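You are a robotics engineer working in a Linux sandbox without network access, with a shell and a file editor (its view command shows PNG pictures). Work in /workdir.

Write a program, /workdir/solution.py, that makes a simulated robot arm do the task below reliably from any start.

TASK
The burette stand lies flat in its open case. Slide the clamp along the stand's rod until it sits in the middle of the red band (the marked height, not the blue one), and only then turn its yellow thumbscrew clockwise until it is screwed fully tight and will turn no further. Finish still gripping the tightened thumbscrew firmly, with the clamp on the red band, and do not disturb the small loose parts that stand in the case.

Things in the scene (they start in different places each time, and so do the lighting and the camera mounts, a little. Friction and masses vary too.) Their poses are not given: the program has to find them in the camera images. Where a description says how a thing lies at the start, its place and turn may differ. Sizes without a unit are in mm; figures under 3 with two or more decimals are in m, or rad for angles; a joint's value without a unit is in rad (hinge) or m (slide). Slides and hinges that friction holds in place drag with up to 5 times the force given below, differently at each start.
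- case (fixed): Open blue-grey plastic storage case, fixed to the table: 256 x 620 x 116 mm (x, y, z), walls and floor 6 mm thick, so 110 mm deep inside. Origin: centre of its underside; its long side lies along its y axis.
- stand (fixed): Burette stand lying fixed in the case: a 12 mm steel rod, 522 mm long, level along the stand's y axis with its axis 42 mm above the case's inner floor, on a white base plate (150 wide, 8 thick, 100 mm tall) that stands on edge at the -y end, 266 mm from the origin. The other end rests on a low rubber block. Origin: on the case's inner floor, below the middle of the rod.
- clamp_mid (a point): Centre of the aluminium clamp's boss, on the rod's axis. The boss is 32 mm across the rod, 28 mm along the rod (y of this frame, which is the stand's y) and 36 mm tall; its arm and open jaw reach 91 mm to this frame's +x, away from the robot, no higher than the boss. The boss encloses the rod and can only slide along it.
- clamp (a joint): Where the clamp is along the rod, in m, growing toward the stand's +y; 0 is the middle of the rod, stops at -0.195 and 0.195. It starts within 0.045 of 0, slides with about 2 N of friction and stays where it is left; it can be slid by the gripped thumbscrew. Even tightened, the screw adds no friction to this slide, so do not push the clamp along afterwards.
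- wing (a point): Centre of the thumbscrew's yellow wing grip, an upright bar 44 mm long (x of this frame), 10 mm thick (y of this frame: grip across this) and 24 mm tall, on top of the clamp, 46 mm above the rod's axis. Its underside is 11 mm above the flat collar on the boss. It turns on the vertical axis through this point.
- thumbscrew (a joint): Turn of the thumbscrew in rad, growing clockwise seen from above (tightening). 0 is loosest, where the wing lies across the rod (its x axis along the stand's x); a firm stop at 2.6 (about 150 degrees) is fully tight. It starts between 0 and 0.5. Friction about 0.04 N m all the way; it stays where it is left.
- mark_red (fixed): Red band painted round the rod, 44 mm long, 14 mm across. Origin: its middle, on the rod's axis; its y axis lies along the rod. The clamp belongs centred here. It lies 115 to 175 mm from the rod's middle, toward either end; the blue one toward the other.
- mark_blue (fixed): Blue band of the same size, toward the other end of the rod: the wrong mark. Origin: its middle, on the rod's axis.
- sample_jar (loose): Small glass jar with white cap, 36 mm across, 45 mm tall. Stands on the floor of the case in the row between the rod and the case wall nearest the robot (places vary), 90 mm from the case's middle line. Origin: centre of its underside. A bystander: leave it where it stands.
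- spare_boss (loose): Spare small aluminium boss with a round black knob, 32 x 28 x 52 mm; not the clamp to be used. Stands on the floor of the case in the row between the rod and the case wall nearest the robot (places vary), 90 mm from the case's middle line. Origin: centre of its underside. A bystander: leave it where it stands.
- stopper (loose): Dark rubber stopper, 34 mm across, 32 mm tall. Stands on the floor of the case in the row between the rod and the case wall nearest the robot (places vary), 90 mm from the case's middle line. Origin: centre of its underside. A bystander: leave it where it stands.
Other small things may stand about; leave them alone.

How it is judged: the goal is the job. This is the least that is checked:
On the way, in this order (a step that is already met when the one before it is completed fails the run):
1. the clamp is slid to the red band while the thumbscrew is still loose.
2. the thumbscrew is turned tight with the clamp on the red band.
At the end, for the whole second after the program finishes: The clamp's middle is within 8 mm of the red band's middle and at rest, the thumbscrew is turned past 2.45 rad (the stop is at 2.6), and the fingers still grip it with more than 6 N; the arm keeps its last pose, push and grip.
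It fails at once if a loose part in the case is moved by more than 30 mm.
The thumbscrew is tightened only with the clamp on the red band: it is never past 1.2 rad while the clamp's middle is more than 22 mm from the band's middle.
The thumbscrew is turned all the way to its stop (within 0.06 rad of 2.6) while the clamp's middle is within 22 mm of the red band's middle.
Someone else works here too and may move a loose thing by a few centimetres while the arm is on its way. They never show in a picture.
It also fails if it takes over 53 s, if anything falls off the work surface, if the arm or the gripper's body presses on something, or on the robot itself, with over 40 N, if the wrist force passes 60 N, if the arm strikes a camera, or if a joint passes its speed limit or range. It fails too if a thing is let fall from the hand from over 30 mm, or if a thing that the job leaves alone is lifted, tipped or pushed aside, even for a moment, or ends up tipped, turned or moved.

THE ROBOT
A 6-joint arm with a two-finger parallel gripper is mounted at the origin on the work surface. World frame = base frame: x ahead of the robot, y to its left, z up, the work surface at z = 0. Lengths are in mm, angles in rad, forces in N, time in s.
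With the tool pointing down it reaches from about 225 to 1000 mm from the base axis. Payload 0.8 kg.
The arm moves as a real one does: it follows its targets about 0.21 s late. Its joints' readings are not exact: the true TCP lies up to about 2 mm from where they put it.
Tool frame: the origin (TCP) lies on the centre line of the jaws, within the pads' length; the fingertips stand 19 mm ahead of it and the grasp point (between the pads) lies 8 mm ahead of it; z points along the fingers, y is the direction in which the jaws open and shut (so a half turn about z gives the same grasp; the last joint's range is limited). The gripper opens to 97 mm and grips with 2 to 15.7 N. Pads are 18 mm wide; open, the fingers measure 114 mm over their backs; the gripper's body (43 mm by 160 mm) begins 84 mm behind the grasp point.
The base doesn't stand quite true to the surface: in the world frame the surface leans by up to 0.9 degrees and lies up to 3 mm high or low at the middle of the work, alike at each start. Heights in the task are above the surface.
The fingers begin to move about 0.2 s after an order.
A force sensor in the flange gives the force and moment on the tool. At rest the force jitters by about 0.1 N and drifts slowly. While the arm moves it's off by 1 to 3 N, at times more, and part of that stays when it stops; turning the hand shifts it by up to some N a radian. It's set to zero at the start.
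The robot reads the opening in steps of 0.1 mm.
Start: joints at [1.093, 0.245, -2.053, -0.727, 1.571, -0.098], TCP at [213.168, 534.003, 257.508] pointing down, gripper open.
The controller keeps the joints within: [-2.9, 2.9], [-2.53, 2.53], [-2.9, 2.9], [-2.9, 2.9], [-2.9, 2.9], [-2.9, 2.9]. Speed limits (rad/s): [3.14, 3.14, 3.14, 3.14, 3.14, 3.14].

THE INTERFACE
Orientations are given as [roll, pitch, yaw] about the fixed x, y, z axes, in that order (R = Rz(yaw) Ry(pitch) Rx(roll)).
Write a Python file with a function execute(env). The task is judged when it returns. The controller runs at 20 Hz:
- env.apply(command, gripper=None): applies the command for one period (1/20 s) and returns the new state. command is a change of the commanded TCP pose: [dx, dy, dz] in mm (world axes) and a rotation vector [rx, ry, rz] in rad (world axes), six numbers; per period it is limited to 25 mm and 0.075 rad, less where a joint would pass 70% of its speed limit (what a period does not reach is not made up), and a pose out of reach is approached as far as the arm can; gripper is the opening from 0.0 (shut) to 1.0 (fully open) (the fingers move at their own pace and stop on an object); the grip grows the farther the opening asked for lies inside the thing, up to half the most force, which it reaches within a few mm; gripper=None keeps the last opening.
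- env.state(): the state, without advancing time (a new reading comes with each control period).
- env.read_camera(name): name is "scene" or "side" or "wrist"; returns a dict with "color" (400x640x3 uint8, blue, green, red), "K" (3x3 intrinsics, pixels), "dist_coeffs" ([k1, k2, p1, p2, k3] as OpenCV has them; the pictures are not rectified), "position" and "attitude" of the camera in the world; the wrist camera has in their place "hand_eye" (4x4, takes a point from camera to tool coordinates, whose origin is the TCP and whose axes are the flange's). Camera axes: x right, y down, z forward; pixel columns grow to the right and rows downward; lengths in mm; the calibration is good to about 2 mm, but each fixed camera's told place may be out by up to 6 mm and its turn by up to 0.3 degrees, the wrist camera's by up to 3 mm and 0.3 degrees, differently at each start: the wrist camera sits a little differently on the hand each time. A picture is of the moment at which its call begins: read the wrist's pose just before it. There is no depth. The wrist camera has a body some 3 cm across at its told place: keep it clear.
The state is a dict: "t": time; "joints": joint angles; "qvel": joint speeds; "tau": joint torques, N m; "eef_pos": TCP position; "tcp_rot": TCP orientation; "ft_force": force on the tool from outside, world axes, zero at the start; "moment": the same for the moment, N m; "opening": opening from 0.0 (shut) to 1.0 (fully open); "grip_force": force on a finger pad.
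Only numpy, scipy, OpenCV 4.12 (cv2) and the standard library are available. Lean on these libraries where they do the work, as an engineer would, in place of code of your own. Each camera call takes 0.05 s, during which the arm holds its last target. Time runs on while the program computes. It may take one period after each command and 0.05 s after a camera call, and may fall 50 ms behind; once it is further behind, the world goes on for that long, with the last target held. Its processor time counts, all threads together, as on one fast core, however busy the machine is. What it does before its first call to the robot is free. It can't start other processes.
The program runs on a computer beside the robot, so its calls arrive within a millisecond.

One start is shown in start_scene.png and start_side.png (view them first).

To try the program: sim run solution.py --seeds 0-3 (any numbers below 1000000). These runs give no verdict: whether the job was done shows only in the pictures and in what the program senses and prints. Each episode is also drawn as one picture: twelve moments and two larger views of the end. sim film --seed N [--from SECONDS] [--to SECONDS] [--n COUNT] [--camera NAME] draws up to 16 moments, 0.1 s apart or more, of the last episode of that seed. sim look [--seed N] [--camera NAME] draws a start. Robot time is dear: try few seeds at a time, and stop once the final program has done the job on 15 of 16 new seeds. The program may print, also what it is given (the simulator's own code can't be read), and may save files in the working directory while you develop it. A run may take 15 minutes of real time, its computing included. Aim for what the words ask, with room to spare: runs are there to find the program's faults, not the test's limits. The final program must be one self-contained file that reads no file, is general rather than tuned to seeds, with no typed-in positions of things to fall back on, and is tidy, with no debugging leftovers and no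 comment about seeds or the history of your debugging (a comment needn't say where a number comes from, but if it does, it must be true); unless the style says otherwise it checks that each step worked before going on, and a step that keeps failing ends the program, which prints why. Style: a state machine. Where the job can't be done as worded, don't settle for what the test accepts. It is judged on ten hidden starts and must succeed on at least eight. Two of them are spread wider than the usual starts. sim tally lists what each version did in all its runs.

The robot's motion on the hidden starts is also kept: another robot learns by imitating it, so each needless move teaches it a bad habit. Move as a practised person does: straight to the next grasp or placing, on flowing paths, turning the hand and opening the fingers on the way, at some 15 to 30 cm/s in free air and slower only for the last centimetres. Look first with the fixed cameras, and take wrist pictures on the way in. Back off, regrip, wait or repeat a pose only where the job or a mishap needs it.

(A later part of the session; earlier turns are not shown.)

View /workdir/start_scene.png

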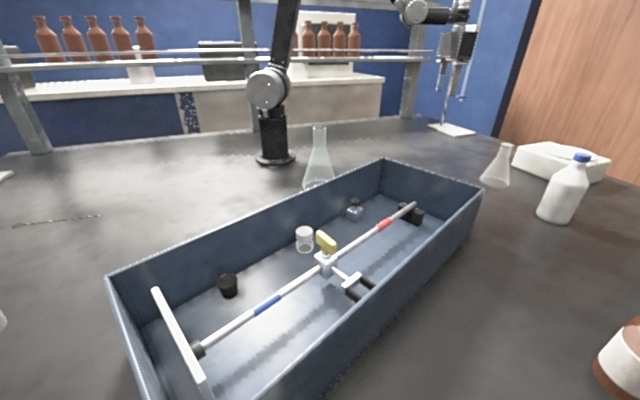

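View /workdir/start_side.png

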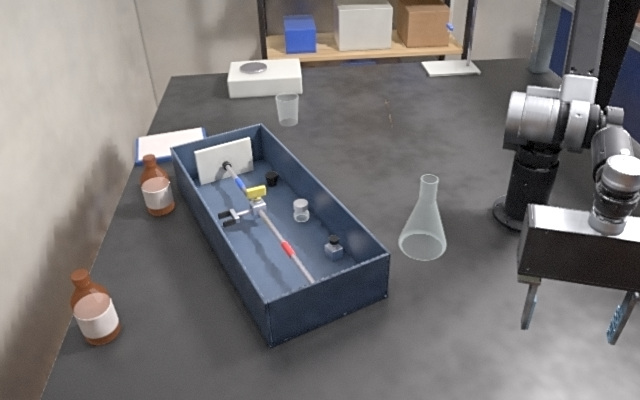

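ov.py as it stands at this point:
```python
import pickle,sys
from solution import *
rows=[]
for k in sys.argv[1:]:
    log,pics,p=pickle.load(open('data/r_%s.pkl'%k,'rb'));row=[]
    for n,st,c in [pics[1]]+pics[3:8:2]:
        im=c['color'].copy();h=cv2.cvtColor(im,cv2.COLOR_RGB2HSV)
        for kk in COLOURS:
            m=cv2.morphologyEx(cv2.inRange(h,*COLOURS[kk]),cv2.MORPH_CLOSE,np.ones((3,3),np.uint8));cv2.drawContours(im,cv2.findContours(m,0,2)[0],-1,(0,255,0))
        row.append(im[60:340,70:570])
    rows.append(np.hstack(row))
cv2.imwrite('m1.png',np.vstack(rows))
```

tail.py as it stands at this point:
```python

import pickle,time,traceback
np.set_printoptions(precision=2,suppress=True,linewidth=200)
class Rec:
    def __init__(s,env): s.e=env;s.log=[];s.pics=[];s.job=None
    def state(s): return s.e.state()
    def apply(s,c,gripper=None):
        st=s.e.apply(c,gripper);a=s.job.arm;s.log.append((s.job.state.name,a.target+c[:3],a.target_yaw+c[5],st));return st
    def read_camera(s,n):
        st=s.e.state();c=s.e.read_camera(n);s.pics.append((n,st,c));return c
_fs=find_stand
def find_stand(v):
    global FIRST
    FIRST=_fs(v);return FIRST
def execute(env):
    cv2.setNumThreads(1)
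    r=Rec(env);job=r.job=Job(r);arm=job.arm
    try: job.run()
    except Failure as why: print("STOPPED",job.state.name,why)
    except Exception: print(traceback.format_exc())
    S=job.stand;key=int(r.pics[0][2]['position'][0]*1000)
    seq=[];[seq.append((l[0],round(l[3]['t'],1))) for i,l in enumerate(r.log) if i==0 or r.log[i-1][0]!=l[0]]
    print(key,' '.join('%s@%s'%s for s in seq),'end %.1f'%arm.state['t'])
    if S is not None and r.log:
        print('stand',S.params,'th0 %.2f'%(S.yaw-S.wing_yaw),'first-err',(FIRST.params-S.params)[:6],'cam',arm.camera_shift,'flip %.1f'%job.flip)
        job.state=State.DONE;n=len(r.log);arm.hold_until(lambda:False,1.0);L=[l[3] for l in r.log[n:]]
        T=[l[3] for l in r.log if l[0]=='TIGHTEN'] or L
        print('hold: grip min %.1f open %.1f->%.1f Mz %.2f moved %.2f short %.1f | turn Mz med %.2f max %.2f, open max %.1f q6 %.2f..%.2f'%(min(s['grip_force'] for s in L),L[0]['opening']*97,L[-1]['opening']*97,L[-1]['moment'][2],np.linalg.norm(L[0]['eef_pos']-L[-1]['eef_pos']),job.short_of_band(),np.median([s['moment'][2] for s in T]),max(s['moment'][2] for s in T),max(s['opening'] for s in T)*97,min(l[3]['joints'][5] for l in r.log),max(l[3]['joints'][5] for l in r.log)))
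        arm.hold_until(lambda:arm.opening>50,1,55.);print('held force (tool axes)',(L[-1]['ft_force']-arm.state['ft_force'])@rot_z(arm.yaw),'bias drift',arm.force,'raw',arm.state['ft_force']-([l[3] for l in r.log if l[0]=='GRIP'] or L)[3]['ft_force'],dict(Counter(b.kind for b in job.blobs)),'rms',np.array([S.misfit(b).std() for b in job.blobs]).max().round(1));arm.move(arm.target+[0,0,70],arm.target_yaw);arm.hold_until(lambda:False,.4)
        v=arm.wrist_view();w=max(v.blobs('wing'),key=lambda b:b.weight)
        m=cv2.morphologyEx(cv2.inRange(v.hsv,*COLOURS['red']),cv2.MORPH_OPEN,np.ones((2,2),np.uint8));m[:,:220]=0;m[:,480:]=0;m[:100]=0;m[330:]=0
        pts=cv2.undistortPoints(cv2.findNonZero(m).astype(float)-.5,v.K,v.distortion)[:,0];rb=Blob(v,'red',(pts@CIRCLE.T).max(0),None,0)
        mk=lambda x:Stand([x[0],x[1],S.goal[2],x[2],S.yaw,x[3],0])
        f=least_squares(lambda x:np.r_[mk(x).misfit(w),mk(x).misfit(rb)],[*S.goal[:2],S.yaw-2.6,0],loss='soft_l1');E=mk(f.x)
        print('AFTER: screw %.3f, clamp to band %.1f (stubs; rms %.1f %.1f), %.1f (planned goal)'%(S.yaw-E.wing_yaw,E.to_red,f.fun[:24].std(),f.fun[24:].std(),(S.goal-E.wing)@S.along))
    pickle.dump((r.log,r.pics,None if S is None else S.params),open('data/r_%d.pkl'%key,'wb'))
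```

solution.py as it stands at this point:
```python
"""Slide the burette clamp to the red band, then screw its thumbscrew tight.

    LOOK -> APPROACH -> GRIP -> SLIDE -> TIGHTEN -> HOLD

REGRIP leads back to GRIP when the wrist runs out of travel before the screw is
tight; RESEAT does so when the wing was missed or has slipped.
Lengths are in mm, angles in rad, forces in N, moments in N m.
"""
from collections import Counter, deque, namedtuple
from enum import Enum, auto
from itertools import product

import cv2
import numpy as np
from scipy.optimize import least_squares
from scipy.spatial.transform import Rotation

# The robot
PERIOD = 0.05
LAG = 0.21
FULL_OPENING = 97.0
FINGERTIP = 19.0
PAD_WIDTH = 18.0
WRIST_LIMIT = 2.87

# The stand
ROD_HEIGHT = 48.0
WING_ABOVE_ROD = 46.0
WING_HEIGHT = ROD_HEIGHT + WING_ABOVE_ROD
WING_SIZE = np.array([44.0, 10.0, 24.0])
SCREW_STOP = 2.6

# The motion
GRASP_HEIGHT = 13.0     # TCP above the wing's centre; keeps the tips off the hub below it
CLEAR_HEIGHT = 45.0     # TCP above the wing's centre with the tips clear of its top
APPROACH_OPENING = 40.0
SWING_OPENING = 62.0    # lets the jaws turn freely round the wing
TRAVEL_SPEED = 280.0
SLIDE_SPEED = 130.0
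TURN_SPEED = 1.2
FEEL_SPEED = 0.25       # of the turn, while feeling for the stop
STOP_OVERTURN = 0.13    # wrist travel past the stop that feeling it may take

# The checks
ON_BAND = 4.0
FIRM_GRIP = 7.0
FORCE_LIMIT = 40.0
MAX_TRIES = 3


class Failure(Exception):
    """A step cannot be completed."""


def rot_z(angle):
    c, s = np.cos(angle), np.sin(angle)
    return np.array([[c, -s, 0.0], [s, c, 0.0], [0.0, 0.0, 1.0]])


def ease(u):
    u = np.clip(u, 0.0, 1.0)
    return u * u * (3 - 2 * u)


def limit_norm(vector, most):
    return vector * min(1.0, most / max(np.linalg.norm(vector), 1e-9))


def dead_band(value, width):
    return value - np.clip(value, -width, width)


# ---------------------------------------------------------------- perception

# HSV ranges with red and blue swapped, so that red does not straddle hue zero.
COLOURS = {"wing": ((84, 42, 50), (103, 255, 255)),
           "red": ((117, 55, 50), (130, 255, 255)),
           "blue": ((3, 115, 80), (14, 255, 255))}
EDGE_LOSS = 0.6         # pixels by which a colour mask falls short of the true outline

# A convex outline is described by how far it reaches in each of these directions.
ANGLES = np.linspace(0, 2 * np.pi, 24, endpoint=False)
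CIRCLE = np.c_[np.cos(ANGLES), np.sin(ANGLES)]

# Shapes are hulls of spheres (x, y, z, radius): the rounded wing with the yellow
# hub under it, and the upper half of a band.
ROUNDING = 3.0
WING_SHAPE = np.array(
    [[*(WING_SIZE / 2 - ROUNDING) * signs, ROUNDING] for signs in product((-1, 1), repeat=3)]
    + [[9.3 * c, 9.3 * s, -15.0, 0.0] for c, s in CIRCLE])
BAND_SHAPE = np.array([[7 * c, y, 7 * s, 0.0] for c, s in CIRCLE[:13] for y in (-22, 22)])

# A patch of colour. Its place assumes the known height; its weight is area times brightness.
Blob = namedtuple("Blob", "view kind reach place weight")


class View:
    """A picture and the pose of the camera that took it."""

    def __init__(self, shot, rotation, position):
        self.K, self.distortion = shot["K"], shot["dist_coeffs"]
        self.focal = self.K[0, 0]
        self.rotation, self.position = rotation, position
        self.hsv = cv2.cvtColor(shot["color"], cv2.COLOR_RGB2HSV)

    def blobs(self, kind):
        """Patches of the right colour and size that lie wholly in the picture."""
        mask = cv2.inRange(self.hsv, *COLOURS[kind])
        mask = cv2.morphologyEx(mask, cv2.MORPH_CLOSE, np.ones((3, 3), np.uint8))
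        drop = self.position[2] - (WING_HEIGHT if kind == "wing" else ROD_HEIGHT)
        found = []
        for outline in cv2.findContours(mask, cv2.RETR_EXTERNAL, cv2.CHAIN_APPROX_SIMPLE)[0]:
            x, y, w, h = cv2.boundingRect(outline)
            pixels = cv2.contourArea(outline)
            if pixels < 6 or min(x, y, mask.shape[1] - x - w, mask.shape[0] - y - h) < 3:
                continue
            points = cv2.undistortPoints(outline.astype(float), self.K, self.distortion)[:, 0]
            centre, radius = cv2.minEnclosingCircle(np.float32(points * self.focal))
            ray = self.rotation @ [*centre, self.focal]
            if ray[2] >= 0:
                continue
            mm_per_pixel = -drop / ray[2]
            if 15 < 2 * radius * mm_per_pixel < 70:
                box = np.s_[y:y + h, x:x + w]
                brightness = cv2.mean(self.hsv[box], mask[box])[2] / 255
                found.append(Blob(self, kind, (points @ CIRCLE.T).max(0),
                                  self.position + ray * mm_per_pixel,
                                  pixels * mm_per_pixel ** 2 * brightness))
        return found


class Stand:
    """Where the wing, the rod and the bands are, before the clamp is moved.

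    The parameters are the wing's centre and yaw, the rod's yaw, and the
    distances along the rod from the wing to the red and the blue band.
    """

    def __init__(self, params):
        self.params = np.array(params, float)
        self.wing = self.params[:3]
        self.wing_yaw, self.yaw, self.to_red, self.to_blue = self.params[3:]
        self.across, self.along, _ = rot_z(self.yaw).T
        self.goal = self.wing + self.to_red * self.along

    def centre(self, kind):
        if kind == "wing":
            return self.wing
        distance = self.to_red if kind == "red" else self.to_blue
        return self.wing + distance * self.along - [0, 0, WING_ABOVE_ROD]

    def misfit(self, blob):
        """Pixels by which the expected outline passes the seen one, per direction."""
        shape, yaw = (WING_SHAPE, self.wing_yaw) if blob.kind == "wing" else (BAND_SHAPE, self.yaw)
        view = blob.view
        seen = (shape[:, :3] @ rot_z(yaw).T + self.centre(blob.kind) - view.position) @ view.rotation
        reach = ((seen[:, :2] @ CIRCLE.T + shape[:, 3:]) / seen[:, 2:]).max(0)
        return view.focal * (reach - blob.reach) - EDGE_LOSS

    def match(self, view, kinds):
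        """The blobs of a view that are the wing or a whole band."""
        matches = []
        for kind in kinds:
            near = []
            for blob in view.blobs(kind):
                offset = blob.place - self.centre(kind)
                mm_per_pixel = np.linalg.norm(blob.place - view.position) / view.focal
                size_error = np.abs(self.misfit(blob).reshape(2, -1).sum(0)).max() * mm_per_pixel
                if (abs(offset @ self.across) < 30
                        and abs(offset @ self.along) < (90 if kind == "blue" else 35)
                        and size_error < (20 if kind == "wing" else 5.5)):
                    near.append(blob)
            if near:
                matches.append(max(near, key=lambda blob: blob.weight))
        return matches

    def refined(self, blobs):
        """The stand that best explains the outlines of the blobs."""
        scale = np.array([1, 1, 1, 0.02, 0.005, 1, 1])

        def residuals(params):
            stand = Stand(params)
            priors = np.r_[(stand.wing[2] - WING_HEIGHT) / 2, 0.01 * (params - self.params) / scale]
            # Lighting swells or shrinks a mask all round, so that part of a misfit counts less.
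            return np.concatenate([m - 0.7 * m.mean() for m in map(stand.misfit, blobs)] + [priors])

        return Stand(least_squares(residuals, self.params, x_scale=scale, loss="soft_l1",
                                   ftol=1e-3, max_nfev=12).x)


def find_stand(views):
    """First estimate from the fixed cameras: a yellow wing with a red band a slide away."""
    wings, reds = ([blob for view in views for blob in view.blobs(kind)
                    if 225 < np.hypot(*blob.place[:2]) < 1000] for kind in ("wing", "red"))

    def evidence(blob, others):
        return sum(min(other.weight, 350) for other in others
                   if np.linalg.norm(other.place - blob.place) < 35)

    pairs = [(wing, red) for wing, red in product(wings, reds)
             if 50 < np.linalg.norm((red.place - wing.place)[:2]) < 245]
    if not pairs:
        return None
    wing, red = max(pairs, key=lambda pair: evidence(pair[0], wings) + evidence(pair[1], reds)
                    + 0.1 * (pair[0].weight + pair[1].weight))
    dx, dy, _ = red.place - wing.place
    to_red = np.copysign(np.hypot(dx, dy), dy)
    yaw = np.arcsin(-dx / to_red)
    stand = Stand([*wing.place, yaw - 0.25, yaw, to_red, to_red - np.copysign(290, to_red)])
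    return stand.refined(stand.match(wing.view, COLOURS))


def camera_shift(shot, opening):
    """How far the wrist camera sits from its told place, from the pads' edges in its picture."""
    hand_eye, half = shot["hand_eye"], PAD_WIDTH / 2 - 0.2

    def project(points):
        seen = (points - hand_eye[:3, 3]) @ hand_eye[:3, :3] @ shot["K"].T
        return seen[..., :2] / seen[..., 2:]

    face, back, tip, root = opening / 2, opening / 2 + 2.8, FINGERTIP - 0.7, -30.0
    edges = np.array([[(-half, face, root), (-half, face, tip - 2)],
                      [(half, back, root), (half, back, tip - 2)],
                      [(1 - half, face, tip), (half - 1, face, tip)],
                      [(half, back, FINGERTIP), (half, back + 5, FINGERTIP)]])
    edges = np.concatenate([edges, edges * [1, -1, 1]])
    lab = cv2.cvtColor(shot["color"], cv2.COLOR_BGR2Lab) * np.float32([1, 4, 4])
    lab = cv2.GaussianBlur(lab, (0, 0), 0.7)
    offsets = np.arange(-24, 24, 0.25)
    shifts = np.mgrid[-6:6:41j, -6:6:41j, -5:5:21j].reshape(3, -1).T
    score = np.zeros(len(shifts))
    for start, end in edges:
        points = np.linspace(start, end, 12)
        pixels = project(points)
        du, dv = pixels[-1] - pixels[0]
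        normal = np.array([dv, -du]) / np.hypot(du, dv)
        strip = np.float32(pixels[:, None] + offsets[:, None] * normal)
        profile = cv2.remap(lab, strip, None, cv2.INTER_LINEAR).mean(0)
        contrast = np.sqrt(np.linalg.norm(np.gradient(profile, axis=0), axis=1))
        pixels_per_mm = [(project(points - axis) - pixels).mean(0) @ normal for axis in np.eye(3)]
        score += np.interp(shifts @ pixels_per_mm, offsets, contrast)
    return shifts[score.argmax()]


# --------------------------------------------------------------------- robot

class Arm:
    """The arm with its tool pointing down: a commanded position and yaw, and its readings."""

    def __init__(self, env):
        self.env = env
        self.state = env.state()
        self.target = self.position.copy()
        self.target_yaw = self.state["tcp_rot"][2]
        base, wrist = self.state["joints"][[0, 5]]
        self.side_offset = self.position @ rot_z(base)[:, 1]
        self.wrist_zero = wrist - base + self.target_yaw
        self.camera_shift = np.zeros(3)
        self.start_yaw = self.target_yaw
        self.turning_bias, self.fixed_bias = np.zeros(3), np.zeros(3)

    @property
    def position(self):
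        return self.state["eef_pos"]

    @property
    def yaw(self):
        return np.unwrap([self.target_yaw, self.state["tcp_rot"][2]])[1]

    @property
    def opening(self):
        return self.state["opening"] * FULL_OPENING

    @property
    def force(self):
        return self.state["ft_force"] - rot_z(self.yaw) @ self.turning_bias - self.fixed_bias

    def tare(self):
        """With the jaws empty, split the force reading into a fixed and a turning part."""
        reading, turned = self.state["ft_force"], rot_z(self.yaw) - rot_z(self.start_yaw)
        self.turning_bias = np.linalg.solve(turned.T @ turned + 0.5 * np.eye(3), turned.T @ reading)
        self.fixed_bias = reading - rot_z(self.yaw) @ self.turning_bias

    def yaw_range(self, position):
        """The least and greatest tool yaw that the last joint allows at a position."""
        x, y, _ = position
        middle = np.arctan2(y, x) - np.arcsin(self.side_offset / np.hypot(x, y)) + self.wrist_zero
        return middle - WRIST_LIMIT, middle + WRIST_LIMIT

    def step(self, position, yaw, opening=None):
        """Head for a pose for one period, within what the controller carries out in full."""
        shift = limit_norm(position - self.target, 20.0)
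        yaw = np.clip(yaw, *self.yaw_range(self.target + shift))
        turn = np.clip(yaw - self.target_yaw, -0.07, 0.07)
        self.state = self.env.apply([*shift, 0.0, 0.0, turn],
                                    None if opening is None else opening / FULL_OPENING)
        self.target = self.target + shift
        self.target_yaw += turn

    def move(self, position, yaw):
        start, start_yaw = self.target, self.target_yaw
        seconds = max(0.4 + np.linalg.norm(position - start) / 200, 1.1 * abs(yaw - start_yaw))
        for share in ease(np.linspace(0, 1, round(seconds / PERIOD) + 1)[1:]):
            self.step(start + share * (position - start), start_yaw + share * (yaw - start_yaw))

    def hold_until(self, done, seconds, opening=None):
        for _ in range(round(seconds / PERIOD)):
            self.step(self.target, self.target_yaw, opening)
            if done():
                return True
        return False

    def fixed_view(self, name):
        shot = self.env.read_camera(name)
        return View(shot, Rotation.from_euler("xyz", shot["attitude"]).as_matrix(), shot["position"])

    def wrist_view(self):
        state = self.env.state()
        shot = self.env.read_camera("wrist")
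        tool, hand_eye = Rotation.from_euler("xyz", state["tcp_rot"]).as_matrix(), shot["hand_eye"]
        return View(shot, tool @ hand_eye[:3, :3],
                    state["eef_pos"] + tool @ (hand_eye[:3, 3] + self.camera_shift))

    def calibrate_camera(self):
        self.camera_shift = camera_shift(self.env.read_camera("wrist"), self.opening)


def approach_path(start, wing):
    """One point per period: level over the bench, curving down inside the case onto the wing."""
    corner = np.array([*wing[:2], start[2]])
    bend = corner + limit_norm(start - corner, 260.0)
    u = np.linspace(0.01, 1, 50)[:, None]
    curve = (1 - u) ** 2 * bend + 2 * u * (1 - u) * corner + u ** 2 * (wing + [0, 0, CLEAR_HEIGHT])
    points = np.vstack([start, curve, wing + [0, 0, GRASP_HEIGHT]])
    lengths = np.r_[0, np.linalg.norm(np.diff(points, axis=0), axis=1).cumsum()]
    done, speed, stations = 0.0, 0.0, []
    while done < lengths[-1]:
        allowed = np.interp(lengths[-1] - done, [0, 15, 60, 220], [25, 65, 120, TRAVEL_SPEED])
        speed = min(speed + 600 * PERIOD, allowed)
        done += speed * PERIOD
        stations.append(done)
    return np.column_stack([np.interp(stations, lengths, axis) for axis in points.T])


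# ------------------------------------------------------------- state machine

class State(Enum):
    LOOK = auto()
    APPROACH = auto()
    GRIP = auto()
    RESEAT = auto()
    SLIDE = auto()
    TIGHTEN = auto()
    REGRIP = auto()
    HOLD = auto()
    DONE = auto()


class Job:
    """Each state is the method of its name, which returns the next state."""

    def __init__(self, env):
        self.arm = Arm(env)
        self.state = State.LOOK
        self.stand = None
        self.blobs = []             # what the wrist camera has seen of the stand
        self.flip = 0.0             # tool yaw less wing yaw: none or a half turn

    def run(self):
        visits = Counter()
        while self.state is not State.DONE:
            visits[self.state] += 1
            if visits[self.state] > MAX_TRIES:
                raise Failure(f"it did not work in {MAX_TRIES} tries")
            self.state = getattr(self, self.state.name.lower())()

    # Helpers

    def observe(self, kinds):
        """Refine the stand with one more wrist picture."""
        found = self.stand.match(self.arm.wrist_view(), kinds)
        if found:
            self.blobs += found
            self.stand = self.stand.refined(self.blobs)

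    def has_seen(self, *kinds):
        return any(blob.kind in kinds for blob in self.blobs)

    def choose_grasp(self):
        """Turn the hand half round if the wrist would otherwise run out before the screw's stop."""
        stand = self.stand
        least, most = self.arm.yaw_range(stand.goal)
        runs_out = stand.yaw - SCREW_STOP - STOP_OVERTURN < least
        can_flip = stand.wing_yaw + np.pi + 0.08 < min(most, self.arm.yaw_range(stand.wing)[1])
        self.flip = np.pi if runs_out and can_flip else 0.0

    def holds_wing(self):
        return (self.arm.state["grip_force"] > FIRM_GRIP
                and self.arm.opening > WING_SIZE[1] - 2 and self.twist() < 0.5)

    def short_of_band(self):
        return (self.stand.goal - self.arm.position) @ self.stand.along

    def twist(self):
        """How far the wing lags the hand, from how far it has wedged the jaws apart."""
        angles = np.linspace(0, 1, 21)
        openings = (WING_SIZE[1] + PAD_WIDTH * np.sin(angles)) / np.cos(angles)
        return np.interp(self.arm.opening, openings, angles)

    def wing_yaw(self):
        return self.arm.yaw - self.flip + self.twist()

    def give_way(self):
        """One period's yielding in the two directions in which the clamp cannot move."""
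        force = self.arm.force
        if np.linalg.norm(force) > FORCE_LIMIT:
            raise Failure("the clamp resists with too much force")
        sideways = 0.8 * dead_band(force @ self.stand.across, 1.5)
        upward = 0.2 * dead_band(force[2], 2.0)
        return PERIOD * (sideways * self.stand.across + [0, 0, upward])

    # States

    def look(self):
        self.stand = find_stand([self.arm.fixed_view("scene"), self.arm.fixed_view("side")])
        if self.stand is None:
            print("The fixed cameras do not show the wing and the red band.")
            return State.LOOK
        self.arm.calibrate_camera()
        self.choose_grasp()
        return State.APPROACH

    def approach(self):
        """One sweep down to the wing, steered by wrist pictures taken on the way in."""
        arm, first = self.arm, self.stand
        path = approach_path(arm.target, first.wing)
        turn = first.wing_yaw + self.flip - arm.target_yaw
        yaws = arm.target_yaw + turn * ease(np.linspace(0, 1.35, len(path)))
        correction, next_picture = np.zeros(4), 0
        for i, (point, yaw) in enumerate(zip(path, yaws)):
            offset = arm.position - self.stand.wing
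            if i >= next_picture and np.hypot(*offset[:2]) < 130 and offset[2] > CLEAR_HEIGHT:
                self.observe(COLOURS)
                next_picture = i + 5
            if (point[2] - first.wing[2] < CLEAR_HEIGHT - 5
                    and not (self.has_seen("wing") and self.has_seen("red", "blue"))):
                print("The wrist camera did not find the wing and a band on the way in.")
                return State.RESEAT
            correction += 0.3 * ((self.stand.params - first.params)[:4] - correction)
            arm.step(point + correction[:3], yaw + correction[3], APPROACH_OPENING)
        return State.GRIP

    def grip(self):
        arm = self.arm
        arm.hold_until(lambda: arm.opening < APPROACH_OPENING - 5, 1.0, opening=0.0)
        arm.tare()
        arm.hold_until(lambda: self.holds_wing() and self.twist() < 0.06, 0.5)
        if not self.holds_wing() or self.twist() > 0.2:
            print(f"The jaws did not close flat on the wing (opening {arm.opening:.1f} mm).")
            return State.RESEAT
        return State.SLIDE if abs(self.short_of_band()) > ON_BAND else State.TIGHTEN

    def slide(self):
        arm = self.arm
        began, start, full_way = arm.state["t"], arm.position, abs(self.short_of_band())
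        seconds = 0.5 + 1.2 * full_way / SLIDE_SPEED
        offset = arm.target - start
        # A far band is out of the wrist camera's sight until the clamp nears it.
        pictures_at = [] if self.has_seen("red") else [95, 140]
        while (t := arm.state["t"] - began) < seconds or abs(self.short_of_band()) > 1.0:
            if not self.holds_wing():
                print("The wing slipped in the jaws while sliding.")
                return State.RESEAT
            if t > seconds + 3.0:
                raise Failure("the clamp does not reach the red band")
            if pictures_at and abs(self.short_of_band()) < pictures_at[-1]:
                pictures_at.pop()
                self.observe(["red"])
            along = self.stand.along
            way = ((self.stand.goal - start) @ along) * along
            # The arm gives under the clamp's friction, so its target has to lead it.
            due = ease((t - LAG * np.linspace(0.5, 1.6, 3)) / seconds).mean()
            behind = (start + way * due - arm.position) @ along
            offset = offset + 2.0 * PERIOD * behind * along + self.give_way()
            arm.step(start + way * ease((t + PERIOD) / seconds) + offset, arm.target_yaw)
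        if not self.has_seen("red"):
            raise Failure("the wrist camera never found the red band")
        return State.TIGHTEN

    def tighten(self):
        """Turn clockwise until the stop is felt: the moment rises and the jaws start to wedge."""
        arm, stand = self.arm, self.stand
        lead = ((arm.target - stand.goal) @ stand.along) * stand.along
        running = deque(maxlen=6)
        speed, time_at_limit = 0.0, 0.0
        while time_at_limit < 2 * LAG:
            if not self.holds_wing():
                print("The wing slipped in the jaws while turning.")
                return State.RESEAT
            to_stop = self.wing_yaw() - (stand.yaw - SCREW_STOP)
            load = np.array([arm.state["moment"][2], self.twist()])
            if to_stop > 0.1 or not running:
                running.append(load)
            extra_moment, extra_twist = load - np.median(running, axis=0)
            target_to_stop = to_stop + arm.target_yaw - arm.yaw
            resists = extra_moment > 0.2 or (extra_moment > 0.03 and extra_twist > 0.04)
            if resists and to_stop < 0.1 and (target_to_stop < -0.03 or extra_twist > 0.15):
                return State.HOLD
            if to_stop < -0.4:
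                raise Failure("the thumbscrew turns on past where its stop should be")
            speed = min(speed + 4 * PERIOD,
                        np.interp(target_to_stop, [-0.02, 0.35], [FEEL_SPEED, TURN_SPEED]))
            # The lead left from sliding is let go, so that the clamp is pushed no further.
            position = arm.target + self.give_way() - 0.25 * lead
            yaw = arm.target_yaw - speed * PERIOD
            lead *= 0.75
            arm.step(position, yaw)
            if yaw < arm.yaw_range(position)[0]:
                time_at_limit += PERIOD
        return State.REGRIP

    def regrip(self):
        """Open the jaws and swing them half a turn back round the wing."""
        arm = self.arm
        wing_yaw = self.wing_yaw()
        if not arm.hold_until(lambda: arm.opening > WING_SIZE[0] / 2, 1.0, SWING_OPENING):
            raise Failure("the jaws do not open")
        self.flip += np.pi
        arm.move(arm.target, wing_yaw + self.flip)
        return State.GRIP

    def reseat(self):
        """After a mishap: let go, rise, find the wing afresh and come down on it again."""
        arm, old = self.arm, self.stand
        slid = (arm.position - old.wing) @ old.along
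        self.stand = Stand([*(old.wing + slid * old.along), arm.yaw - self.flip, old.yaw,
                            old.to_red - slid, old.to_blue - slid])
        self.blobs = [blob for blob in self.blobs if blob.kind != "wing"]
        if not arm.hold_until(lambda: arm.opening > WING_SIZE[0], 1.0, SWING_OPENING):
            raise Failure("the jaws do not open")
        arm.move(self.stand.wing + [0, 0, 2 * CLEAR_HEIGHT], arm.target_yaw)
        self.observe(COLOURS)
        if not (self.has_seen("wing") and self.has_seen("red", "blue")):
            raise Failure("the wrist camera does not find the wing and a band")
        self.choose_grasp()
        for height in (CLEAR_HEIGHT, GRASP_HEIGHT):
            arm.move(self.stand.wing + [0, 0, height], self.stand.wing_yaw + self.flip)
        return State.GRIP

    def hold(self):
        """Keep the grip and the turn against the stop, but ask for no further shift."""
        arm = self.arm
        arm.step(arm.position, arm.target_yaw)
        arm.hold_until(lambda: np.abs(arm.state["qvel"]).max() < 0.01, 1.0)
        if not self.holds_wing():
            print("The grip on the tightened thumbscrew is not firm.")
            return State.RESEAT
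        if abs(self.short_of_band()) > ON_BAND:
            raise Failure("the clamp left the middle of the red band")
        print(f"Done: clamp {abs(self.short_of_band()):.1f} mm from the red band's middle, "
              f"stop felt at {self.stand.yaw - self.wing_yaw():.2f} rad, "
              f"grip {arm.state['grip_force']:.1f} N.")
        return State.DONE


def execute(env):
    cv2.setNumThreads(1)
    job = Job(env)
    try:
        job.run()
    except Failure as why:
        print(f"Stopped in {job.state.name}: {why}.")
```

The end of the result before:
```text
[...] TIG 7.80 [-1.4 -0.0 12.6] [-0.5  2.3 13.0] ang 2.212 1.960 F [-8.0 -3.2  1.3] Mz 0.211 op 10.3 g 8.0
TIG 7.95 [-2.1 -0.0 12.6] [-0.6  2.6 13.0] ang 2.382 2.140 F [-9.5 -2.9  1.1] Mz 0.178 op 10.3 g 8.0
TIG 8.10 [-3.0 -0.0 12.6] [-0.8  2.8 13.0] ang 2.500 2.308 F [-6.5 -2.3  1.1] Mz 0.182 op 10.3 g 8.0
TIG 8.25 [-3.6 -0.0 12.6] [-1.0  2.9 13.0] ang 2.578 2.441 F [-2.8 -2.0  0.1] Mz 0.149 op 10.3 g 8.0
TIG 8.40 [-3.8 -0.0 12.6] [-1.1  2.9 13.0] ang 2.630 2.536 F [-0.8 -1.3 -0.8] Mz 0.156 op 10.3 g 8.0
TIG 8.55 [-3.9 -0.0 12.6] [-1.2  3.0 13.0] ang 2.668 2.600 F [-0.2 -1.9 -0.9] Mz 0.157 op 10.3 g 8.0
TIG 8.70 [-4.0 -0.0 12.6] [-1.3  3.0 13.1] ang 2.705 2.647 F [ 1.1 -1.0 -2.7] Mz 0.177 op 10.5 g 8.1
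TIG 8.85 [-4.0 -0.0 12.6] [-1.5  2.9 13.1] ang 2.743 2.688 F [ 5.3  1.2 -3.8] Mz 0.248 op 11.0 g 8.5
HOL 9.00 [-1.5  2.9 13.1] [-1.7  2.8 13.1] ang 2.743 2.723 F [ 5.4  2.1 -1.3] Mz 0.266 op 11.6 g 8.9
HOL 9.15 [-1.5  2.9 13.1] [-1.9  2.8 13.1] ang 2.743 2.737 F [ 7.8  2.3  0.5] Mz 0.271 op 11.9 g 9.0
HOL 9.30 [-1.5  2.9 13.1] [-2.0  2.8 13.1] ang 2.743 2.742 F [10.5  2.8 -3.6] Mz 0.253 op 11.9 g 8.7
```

```bash
cd /workdir; cat > off2.py <<'E'
import pickle,glob
from solution import *
np.set_printoptions(precision=1,suppress=True,linewidth=200)
for f in sorted(glob.glob('data/r_*.pkl')):
    if '956487' in f: continue
    log,pics,p=pickle.load(open(f,'rb'));S=Stand(p if len(p)==7 else np.delete(p,5));sh=camera_shift(pics[2][2],97)
    out=[]
    P=np.array([[l[3]['t'],*l[3]['eef_pos']] for l in log])
    B=[]
    for n,st,c in pics[3:-1]:
        T=Rotation.from_euler('xyz',st['tcp_rot']).as_matrix();H=c['hand_eye'];B+=S.match(View(c,T@H[:3,:3],st['eef_pos']+T@(H[:3,3]+sh)),COLOURS)
    views=list(dict.fromkeys(b.view for b in B))
    for nm,bb in(('all',B),('wing',[b for b in B if b.kind=='wing']),('red',[b for b in B if b.kind=='red']),('-1st',[b for b in B if b.view is not views[0]]),('-2',[b for b in B if b.view not in views[:2]])):
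        E=S.refined(bb).refined(bb);out.append('%s %.1f/%.1f'%(nm,E.wing[2],E.to_red))
    print(f[7:13],S.wing[:2],sh,out,' '.join('%s%.1f/%.1f'%(b.kind[0],S.misfit(b).mean(),S.misfit(b).std()) for b in B))
E
python3 off2.py; python3 ov.py 954018 954661 917860
```

View /workdir/m1.png

```text
917428 [674.  126.1] [ 1.2  0.  -0.5] ['all 95.5/-174.5', 'wing 96.0/-172.2', 'red 98.3/-172.7', '-1st 95.2/-174.7', '-2 95.4/-174.6'] w0.0/0.6 w-0.9/0.5 w-0.4/0.3 b0.2/2.1 w-0.2/0.6 b0.6/2.1 w-0.0/0.6 b0.3/2.7 b0.5/3.1 r-1.9/3.8 r-1.9/3.7
917860 [488.9 -92.3] [ 3.3 -1.2 -2.5] ['all 101.2/-137.8', 'wing 101.9/-138.7', 'red 99.8/-138.6', '-1st 100.7/-138.0', '-2 99.6/-138.6'] w0.1/1.5 r-0.0/1.9 b1.1/1.1 w0.3/1.0 r0.1/1.0 b0.9/1.3 w0.8/1.2 r0.2/0.5 b1.1/1.1 w0.8/1.7 r0.1/0.7 b1.1/0.8
924768 [ 456.7 -107.9] [ 1.2 -1.2  1. ] ['all 96.1/199.1', 'wing 96.4/198.7', 'red 95.6/199.0', '-1st 96.4/198.8', '-2 96.7/198.6'] r-0.8/0.7 w0.7/0.7 r-1.0/0.8 b1.2/1.2 w-0.2/0.6 r-0.8/1.0 b0.4/0.7 w-0.5/0.4 b0.3/1.2 w-0.7/0.5 b0.2/0.5
926282 [603.6 -52.2] [ 2.7  1.5 -2. ] ['all 98.2/-139.7', 'wing 98.1/-138.8', 'red 98.1/-139.2', '-1st 98.4/-139.5', '-2 97.4/-139.9'] w0.1/0.6 w0.8/1.0 r-0.4/1.0 w0.6/0.9 r-0.5/1.0 w0.5/0.6 r-0.5/1.1 w0.4/0.6 r-0.6/1.1
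930697 [493.   55.5] [ 1.5 -1.8 -0.5] ['all 97.5/145.0', 'wing 98.1/145.4', 'red 96.8/145.5', '-1st 97.9/144.7', '-2 97.3/144.9'] w-0.5/0.7 r-0.4/0.5 w-0.1/0.7 r-0.3/0.4 w-0.0/0.6 r0.0/0.3 w0.7/1.1 r0.2/0.5 w1.0/1.9 r0.3/0.8
939223 [548.1 106.8] [ 0.3 -0.6 -3. ] ['all 94.5/-183.6', 'wing 95.4/-183.1', 'red 94.3/-183.5', '-1st 94.8/-183.4', '-2 93.8/-184.1'] w0.1/0.7 b0.6/0.8 w-0.2/0.8 r-0.4/1.1 b0.3/0.7 w0.1/0.4 r-0.4/0.9 b0.3/0.8 w-0.2/0.4 r-0.5/1.0 b0.4/0.6 w-0.2/0.4 b0.6/0.9
941651 [ 448.6 -112.9] [ 0.9 -0.6  0. ] ['all 96.8/136.8', 'wing 96.7/136.5', 'red 96.9/136.7', '-1st 97.2/136.6', '-2 97.3/136.5'] w-0.7/0.6 r-0.6/0.6 w-0.5/0.5 r-0.7/0.6 w-0.4/0.6 r-0.5/0.8 w-0.2/0.5 r-0.5/0.5 w-0.3/0.6 r-0.7/0.7
954018 [636.5  17.6] [ 3.   0.  -1.5] ['all 102.0/146.2', 'wing 104.2/146.2', 'red 100.8/146.5', '-1st 101.6/146.4', '-2 98.8/148.0'] w-0.2/1.1 r-0.7/0.7 w0.1/1.0 r-0.4/0.5 w0.2/0.8 r-0.1/0.5 b2.1/1.2 w0.3/0.6 r0.2/0.8 b1.9/0.9 w0.5/0.9 r0.5/0.9 b1.9/1.4
954661 [468.2  66.9] [ 2.4 -0.9 -1. ] ['all 95.5/129.8', 'wing 94.3/129.8', 'red 95.6/129.8', '-1st 94.9/130.2', '-2 94.7/130.3'] r-0.8/0.6 r-0.8/0.5 w0.2/0.6 r-0.8/0.4 w0.2/0.5 r-0.8/0.5 w-0.0/0.7 r-0.9/0.7
```

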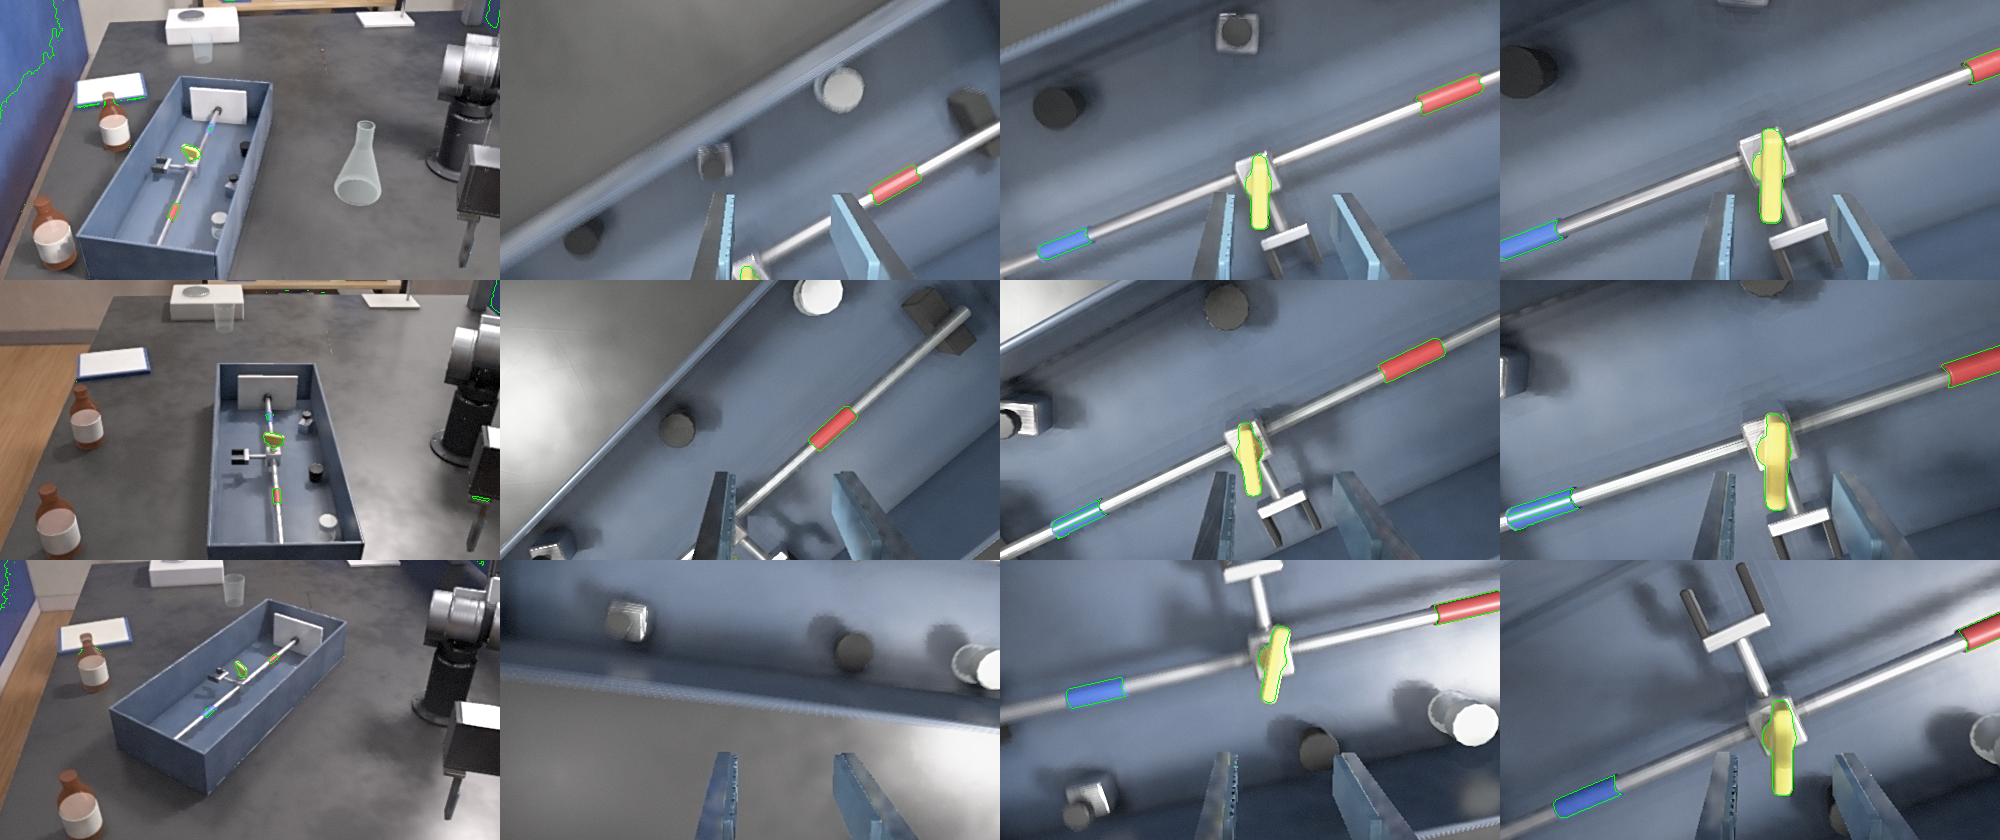

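```bash
cd /workdir; cat > off3.py <<'E'
import pickle,glob
from solution import *
np.set_printoptions(precision=1,suppress=True,linewidth=200)
for f in sorted(glob.glob('data/r_*.pkl')):
    if '956487' in f: continue
    log,pics,p=pickle.load(open(f,'rb'));S=Stand(p if len(p)==7 else np.delete(p,5));sh=camera_shift(pics[2][2],97)
    P=np.array([[l[3]['t'],*l[3]['eef_pos'],l[3]['tcp_rot'][2]] for l in log]);P[:,4]=np.unwrap(P[:,4]);B=[];V=[]
    for n,st,c in pics[3:-1]:
        T=Rotation.from_euler('xyz',st['tcp_rot']).as_matrix();H=c['hand_eye'];v=View(c,T@H[:3,:3],st['eef_pos']+T@(H[:3,3]+sh));B+=S.match(v,COLOURS)
        i=np.argmin(abs(P[:,0]-st['t']));d=P[i]-P[i-1];V.append((v,T,st['eef_pos'],d[1:]/d[0]))
    out=[]
    for wd,wt,wz in((100,100,.5),(.05,100,.5),(100,1,.5),(.05,1,.5),(100,100,3),(.05,100,2)):
        def res(x):
            E=Stand(x[:7]);dR=Rotation.from_rotvec([x[8]/1e3,x[9]/1e3,0]).as_matrix()
            for v,T,pt,vel in V:
                T2=rot_z(-vel[3]*x[7]/1e3)@T@dR;v.rotation=T2@H[:3,:3];v.position=pt-vel[:3]*x[7]/1e3+T2@(H[:3,3]+sh)
            r=np.concatenate([m-.7*m.mean() for m in map(E.misfit,B)]);r=np.sign(r)*np.sqrt(2*(np.sqrt(1+r*r)-1))
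            return np.r_[r,x[7]*wd,x[8:]*wt,(x[2]-94)*wz,(x[6]-S.to_blue)*.01]
        r=least_squares(res,np.r_[S.params,0,0,0]);out.append('%5.1f/%6.1f c%3d d%3d t%2d,%2d'%(r.x[2],r.x[5],r.cost,*r.x[7:]))
    print(f[7:13],' | '.join(out))
E
python3 off3.py
```

```text
917428  95.5/-174.5 c 74 d  0 t 0, 0 |  95.5/-174.5 c 74 d  0 t 0, 0 |  95.4/-174.6 c 74 d  0 t 1, 0 |  95.5/-174.5 c 73 d  0 t 1, 0 |  94.8/-174.8 c 79 d  0 t 0, 0 |  94.9/-174.7 c 77 d  1 t 0, 0
917860 100.9/-137.9 c125 d  0 t 0, 0 |  98.2/-140.0 c100 d 11 t 0, 0 | 100.6/-137.8 c121 d  0 t 2,-1 |  97.9/-139.9 c 98 d 11 t 1,-1 |  96.1/-140.4 c195 d  0 t 0, 0 |  95.8/-141.4 c114 d 15 t 0, 0
924768  96.0/ 199.1 c 54 d  0 t 0, 0 |  95.8/ 199.5 c 53 d  1 t 0, 0 |  96.0/ 199.2 c 54 d  0 t 0, 0 |  95.7/ 199.6 c 53 d  1 t 0, 0 |  94.5/ 199.9 c 58 d  0 t 0, 0 |  94.7/ 200.1 c 55 d  2 t 0, 0
926282  98.1/-139.7 c 33 d  0 t 0, 0 |  98.0/-139.8 c 33 d  0 t 0, 0 |  98.1/-139.8 c 33 d  0 t 0, 0 |  97.9/-139.9 c 33 d  0 t 0, 0 |  95.8/-140.8 c 68 d  0 t 0, 0 |  95.8/-141.2 c 47 d  4 t 0, 0
930697  97.5/ 145.0 c 53 d  0 t 0, 0 |  96.7/ 145.5 c 51 d  2 t 0, 0 |  97.4/ 145.1 c 52 d  0 t 0, 0 |  96.6/ 145.7 c 50 d  3 t 0,-1 |  95.8/ 145.9 c 80 d  0 t 0, 0 |  95.3/ 146.5 c 58 d  6 t 0, 0
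939223  94.5/-183.6 c 54 d  0 t 0, 0 |  94.4/-183.7 c 54 d  0 t 0, 0 |  94.3/-183.5 c 53 d  0 t 0, 0 |  94.3/-183.6 c 53 d  0 t 0, 0 |  94.2/-183.8 c 54 d  0 t 0, 0 |  94.2/-183.8 c 54 d  0 t 0, 0
941651  96.8/ 136.8 c 29 d  0 t 0, 0 |  96.0/ 137.3 c 27 d  2 t 0, 0 |  96.8/ 136.8 c 29 d  0 t 0, 0 |  96.0/ 137.3 c 27 d  2 t 0, 0 |  95.4/ 137.5 c 46 d  0 t 0, 0 |  94.9/ 138.0 c 30 d  5 t 0, 0
954018 101.6/ 146.4 c112 d  0 t 0, 0 |  98.5/ 148.8 c 70 d 11 t 0, 0 | 101.3/ 146.7 c108 d  0 t 0, 2 |  98.5/ 148.9 c 69 d 12 t 0, 0 |  96.1/ 149.4 c193 d  0 t 0, 0 |  96.0/ 150.4 c 87 d 15 t 0, 0
954661  95.5/ 129.9 c 27 d  0 t 0, 0 |  95.2/ 130.1 c 27 d  1 t 0, 0 |  95.4/ 129.9 c 27 d  0 t 0, 0 |  95.2/ 130.1 c 27 d  1 t 0, 0 |  94.5/ 130.3 c 30 d  0 t 0, 0 |  94.5/ 130.5 c 28 d  2 t 0, 0
```

```bash
cd /workdir; python3 - <<'E'
s=open('solution.py').read()
def rep(a,b):
    global s
    assert s.count(a)==1,a
    s=s.replace(a,b)
rep('''"""A picture and the pose of the camera that took it."""

    def __init__(self, shot, rotation, position):''','''"""A picture, with the camera's pose (4 x 4) and that pose's rate of change."""

    def __init__(self, shot, pose, pose_rate=0.0):''')
rep('''        self.rotation, self.position = rotation, position
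''','''        self.pose, self.pose_rate = pose, pose_rate
        self.rotation, self.position = pose[:3, :3], pose[:3, 3]
''')
rep('''def ease(u):''','''def pose_matrix(position, attitude):
    pose = np.eye(4)
    pose[:3] = np.c_[Rotation.from_euler("xyz", attitude).as_matrix(), position]
    return pose


def ease(u):''')
rep('''    The parameters are the wing's centre and yaw, the rod's yaw, and the
    distances along the rod from the wing to the red and the blue band.
''','''    The parameters are the wing's centre and yaw, the rod's yaw, the distances
    along the rod from the wing to the red and the blue band, and the delay by
    which motion blur makes a picture trail the camera's pose.
''')
rep("self.to_red, self.to_blue = self.params[3:]","self.to_red, self.to_blue, self.delay = self.params[3:]")
rep('''        seen = (shape[:, :3] @ rot_z(yaw).T + self.centre(blob.kind) - view.position) @ view.rotation
''','''        pose = view.pose - self.delay * view.pose_rate
        seen = (shape[:, :3] @ rot_z(yaw).T + self.centre(blob.kind) - pose[:3, 3]) @ pose[:3, :3]
''')
rep("0.02, 0.005, 1, 1]","0.02, 0.005, 1, 1, 0.003]")
rep("WING_HEIGHT) / 2, 0.01 * (params","WING_HEIGHT) / 2, stand.delay / 0.01,\n                           0.01 * (params")
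rep("to_red - np.copysign(290, to_red)])","to_red - np.copysign(290, to_red), 0.0])")
rep("old.to_blue - slid])","old.to_blue - slid, old.delay])")
rep('''View(shot, Rotation.from_euler("xyz", shot["attitude"]).as_matrix(), shot["position"])''','''View(shot, pose_matrix(shot["position"], shot["attitude"]))''')
rep('''        tool, hand_eye = Rotation.from_euler("xyz", state["tcp_rot"]).as_matrix(), shot["hand_eye"]
        return View(shot, tool @ hand_eye[:3, :3],
                    state["eef_pos"] + tool @ (hand_eye[:3, 3] + self.camera_shift))
''','''        hand_eye = pose_matrix(self.camera_shift, np.zeros(3)) @ shot["hand_eye"]
        now, before = (pose_matrix(s["eef_pos"], s["tcp_rot"]) @ hand_eye
                       for s in (state, self.previous))
        return View(shot, now, (now - before) / (state["t"] - self.previous["t"]))
''')
rep("self.state = env.state()","self.state = self.previous = env.state()")
rep("        self.state = self.env.apply(","        self.previous = self.state\n        self.state = self.env.apply(")
rep('''        lead = ((arm.target - stand.goal) @ stand.along) * stand.along
''','''        push = 0.0
''')
rep('''            # The lead left from sliding is let go, so that the clamp is pushed no further.
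            position = arm.target + self.give_way() - 0.25 * lead
''','''            # Let go of the lead left from sliding, and lean only against a drift off the band.
            push = np.clip(push + 1.5 * PERIOD * dead_band(self.short_of_band(), 0.7), -4, 4)
            shift = 0.25 * ((stand.goal - arm.target) @ stand.along + push)
            position = arm.target + self.give_way() + shift * stand.along
''')
rep("            lead *= 0.75\n","")
rep("offset + 2.0 * PERIOD * behind * along","offset + 2.0 * PERIOD * dead_band(behind, 0.7) * along")
rep("abs(self.short_of_band()) > 1.0:","abs(self.short_of_band()) > 2.0:")
open('solution.py','w').write(s)
t=open('tail.py').read()
t=t.replace("S.yaw,x[3],0","S.yaw,x[3],0,0")
open('tail.py','w').write(t)
E
cat solution.py tail.py > dev.py; sim run dev.py --seeds 100-101 | grep -v drawn;  sim run dev.py --seeds 7 | grep -v drawn
```

```text
seed 100: ran (13.95 s, 0.05 s of it while the program computed)
  peaks (forces smoothed over 0.04 s; joint_speed as a share of its limit): {'wrist_N': 9.84, 'joint_speed': 0.4}
  printed:
    Done: clamp 1.5 mm from the red band's middle, stop felt at 2.64 rad, grip 9.3 N.
    954018 APPROACH@0.2 GRIP@4.3 SLIDE@4.8 TIGHTEN@6.7 HOLD@9.4 end 9.9
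    stand [ 637.15   17.38   98.78   -0.64   -0.25  148.59 -163.9     0.01] th0 0.39 first-err [ 1.75  4.18 -4.91  0.04  0.01 -2.03] cam [ 3.   0.  -1.5] flip 3.1
    hold: grip min 9.3 open 11.9->11.9 Mz 0.24 moved 0.00 short -1.5 | turn Mz med 0.13 max 0.20, open max 11.0 q6 -2.56..0.01
    held force (tool axes) [-8.05  4.49  2.81] bias drift [-1.12  0.22 -0.57] raw [-4.83 -1.4  -0.31] {'wing': 5, 'red': 5, 'blue': 3} rms 0.9
    AFTER: screw 2.627, clamp to band -1.1 (stubs; rms 0.8 0.5), -1.3 (planned goal)
seed 101: ran (13.6 s, 0.05 s of it while the program computed)
  peaks (forces smoothed over 0.04 s; joint_speed as a share of its limit): {'wrist_N': 10.46, 'joint_speed': 0.5}
  printed:
    Done: clamp 1.4 mm from the red band's middle, stop felt at 2.64 rad, grip 9.0 N.
    954661 APPROACH@0.2 GRIP@3.8 SLIDE@4.2 TIGHTEN@6.1 HOLD@8.8 end 9.6
    stand [ 468.3    66.98   95.25   -0.36   -0.04  130.03 -150.2     0.  ] th0 0.32 first-err [ 0.07 -4.78 -1.39 -0.09 -0.   -0.11] cam [ 2.4 -0.9 -1. ] flip 3.1
    hold: grip min 8.9 open 12.0->12.0 Mz 0.28 moved 0.30 short -1.7 | turn Mz med 0.23 max 0.44, open max 11.1 q6 -2.76..-0.07
    held force (tool axes) [ 3.71 -4.13 -5.95] bias drift [ 1.    1.52 -0.34] raw [ 5.8   5.66 -0.23] {'red': 5, 'wing': 3} rms 0.7
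    AFTER: screw 2.612, clamp to band -3.4 (stubs; rms 0.8 0.5), -2.7 (planned goal)
2 run
seed 7: ran (14.25 s, 0.05 s of it while the program computed)
  peaks (forces smoothed over 0.04 s; joint_speed as a share of its limit): {'wrist_N': 15.15, 'joint_speed': 0.39}
  printed:
    Done: clamp 0.8 mm from the red band's middle, stop felt at 2.63 rad, grip 9.1 N.
    917428 APPROACH@0.2 GRIP@4.1 SLIDE@4.5 TIGHTEN@7.0 HOLD@9.7 end 10.2
    stand [ 673.91  126.18   95.45   -0.35   -0.04 -174.5   114.58    0.  ] th0 0.31 first-err [ 1.83  4.26 -1.58  0.04  0.01 -6.34] cam [ 1.2  0.  -0.5] flip 0.0
    hold: grip min 9.0 open 12.2->12.2 Mz 0.19 moved 0.21 short -0.6 | turn Mz med 0.09 max 0.13, open max 11.3 q6 -0.12..2.63
    held force (tool axes) [ 2.5  -2.74  2.04] bias drift [ 0.43  0.49 -0.3 ] raw [-2.89  3.94  0.24] {'wing': 5, 'blue': 3, 'red': 1} rms 1.0
    AFTER: screw 2.593, clamp to band -0.2 (stubs; rms 0.4 0.5), -1.2 (planned goal)
1 run
```

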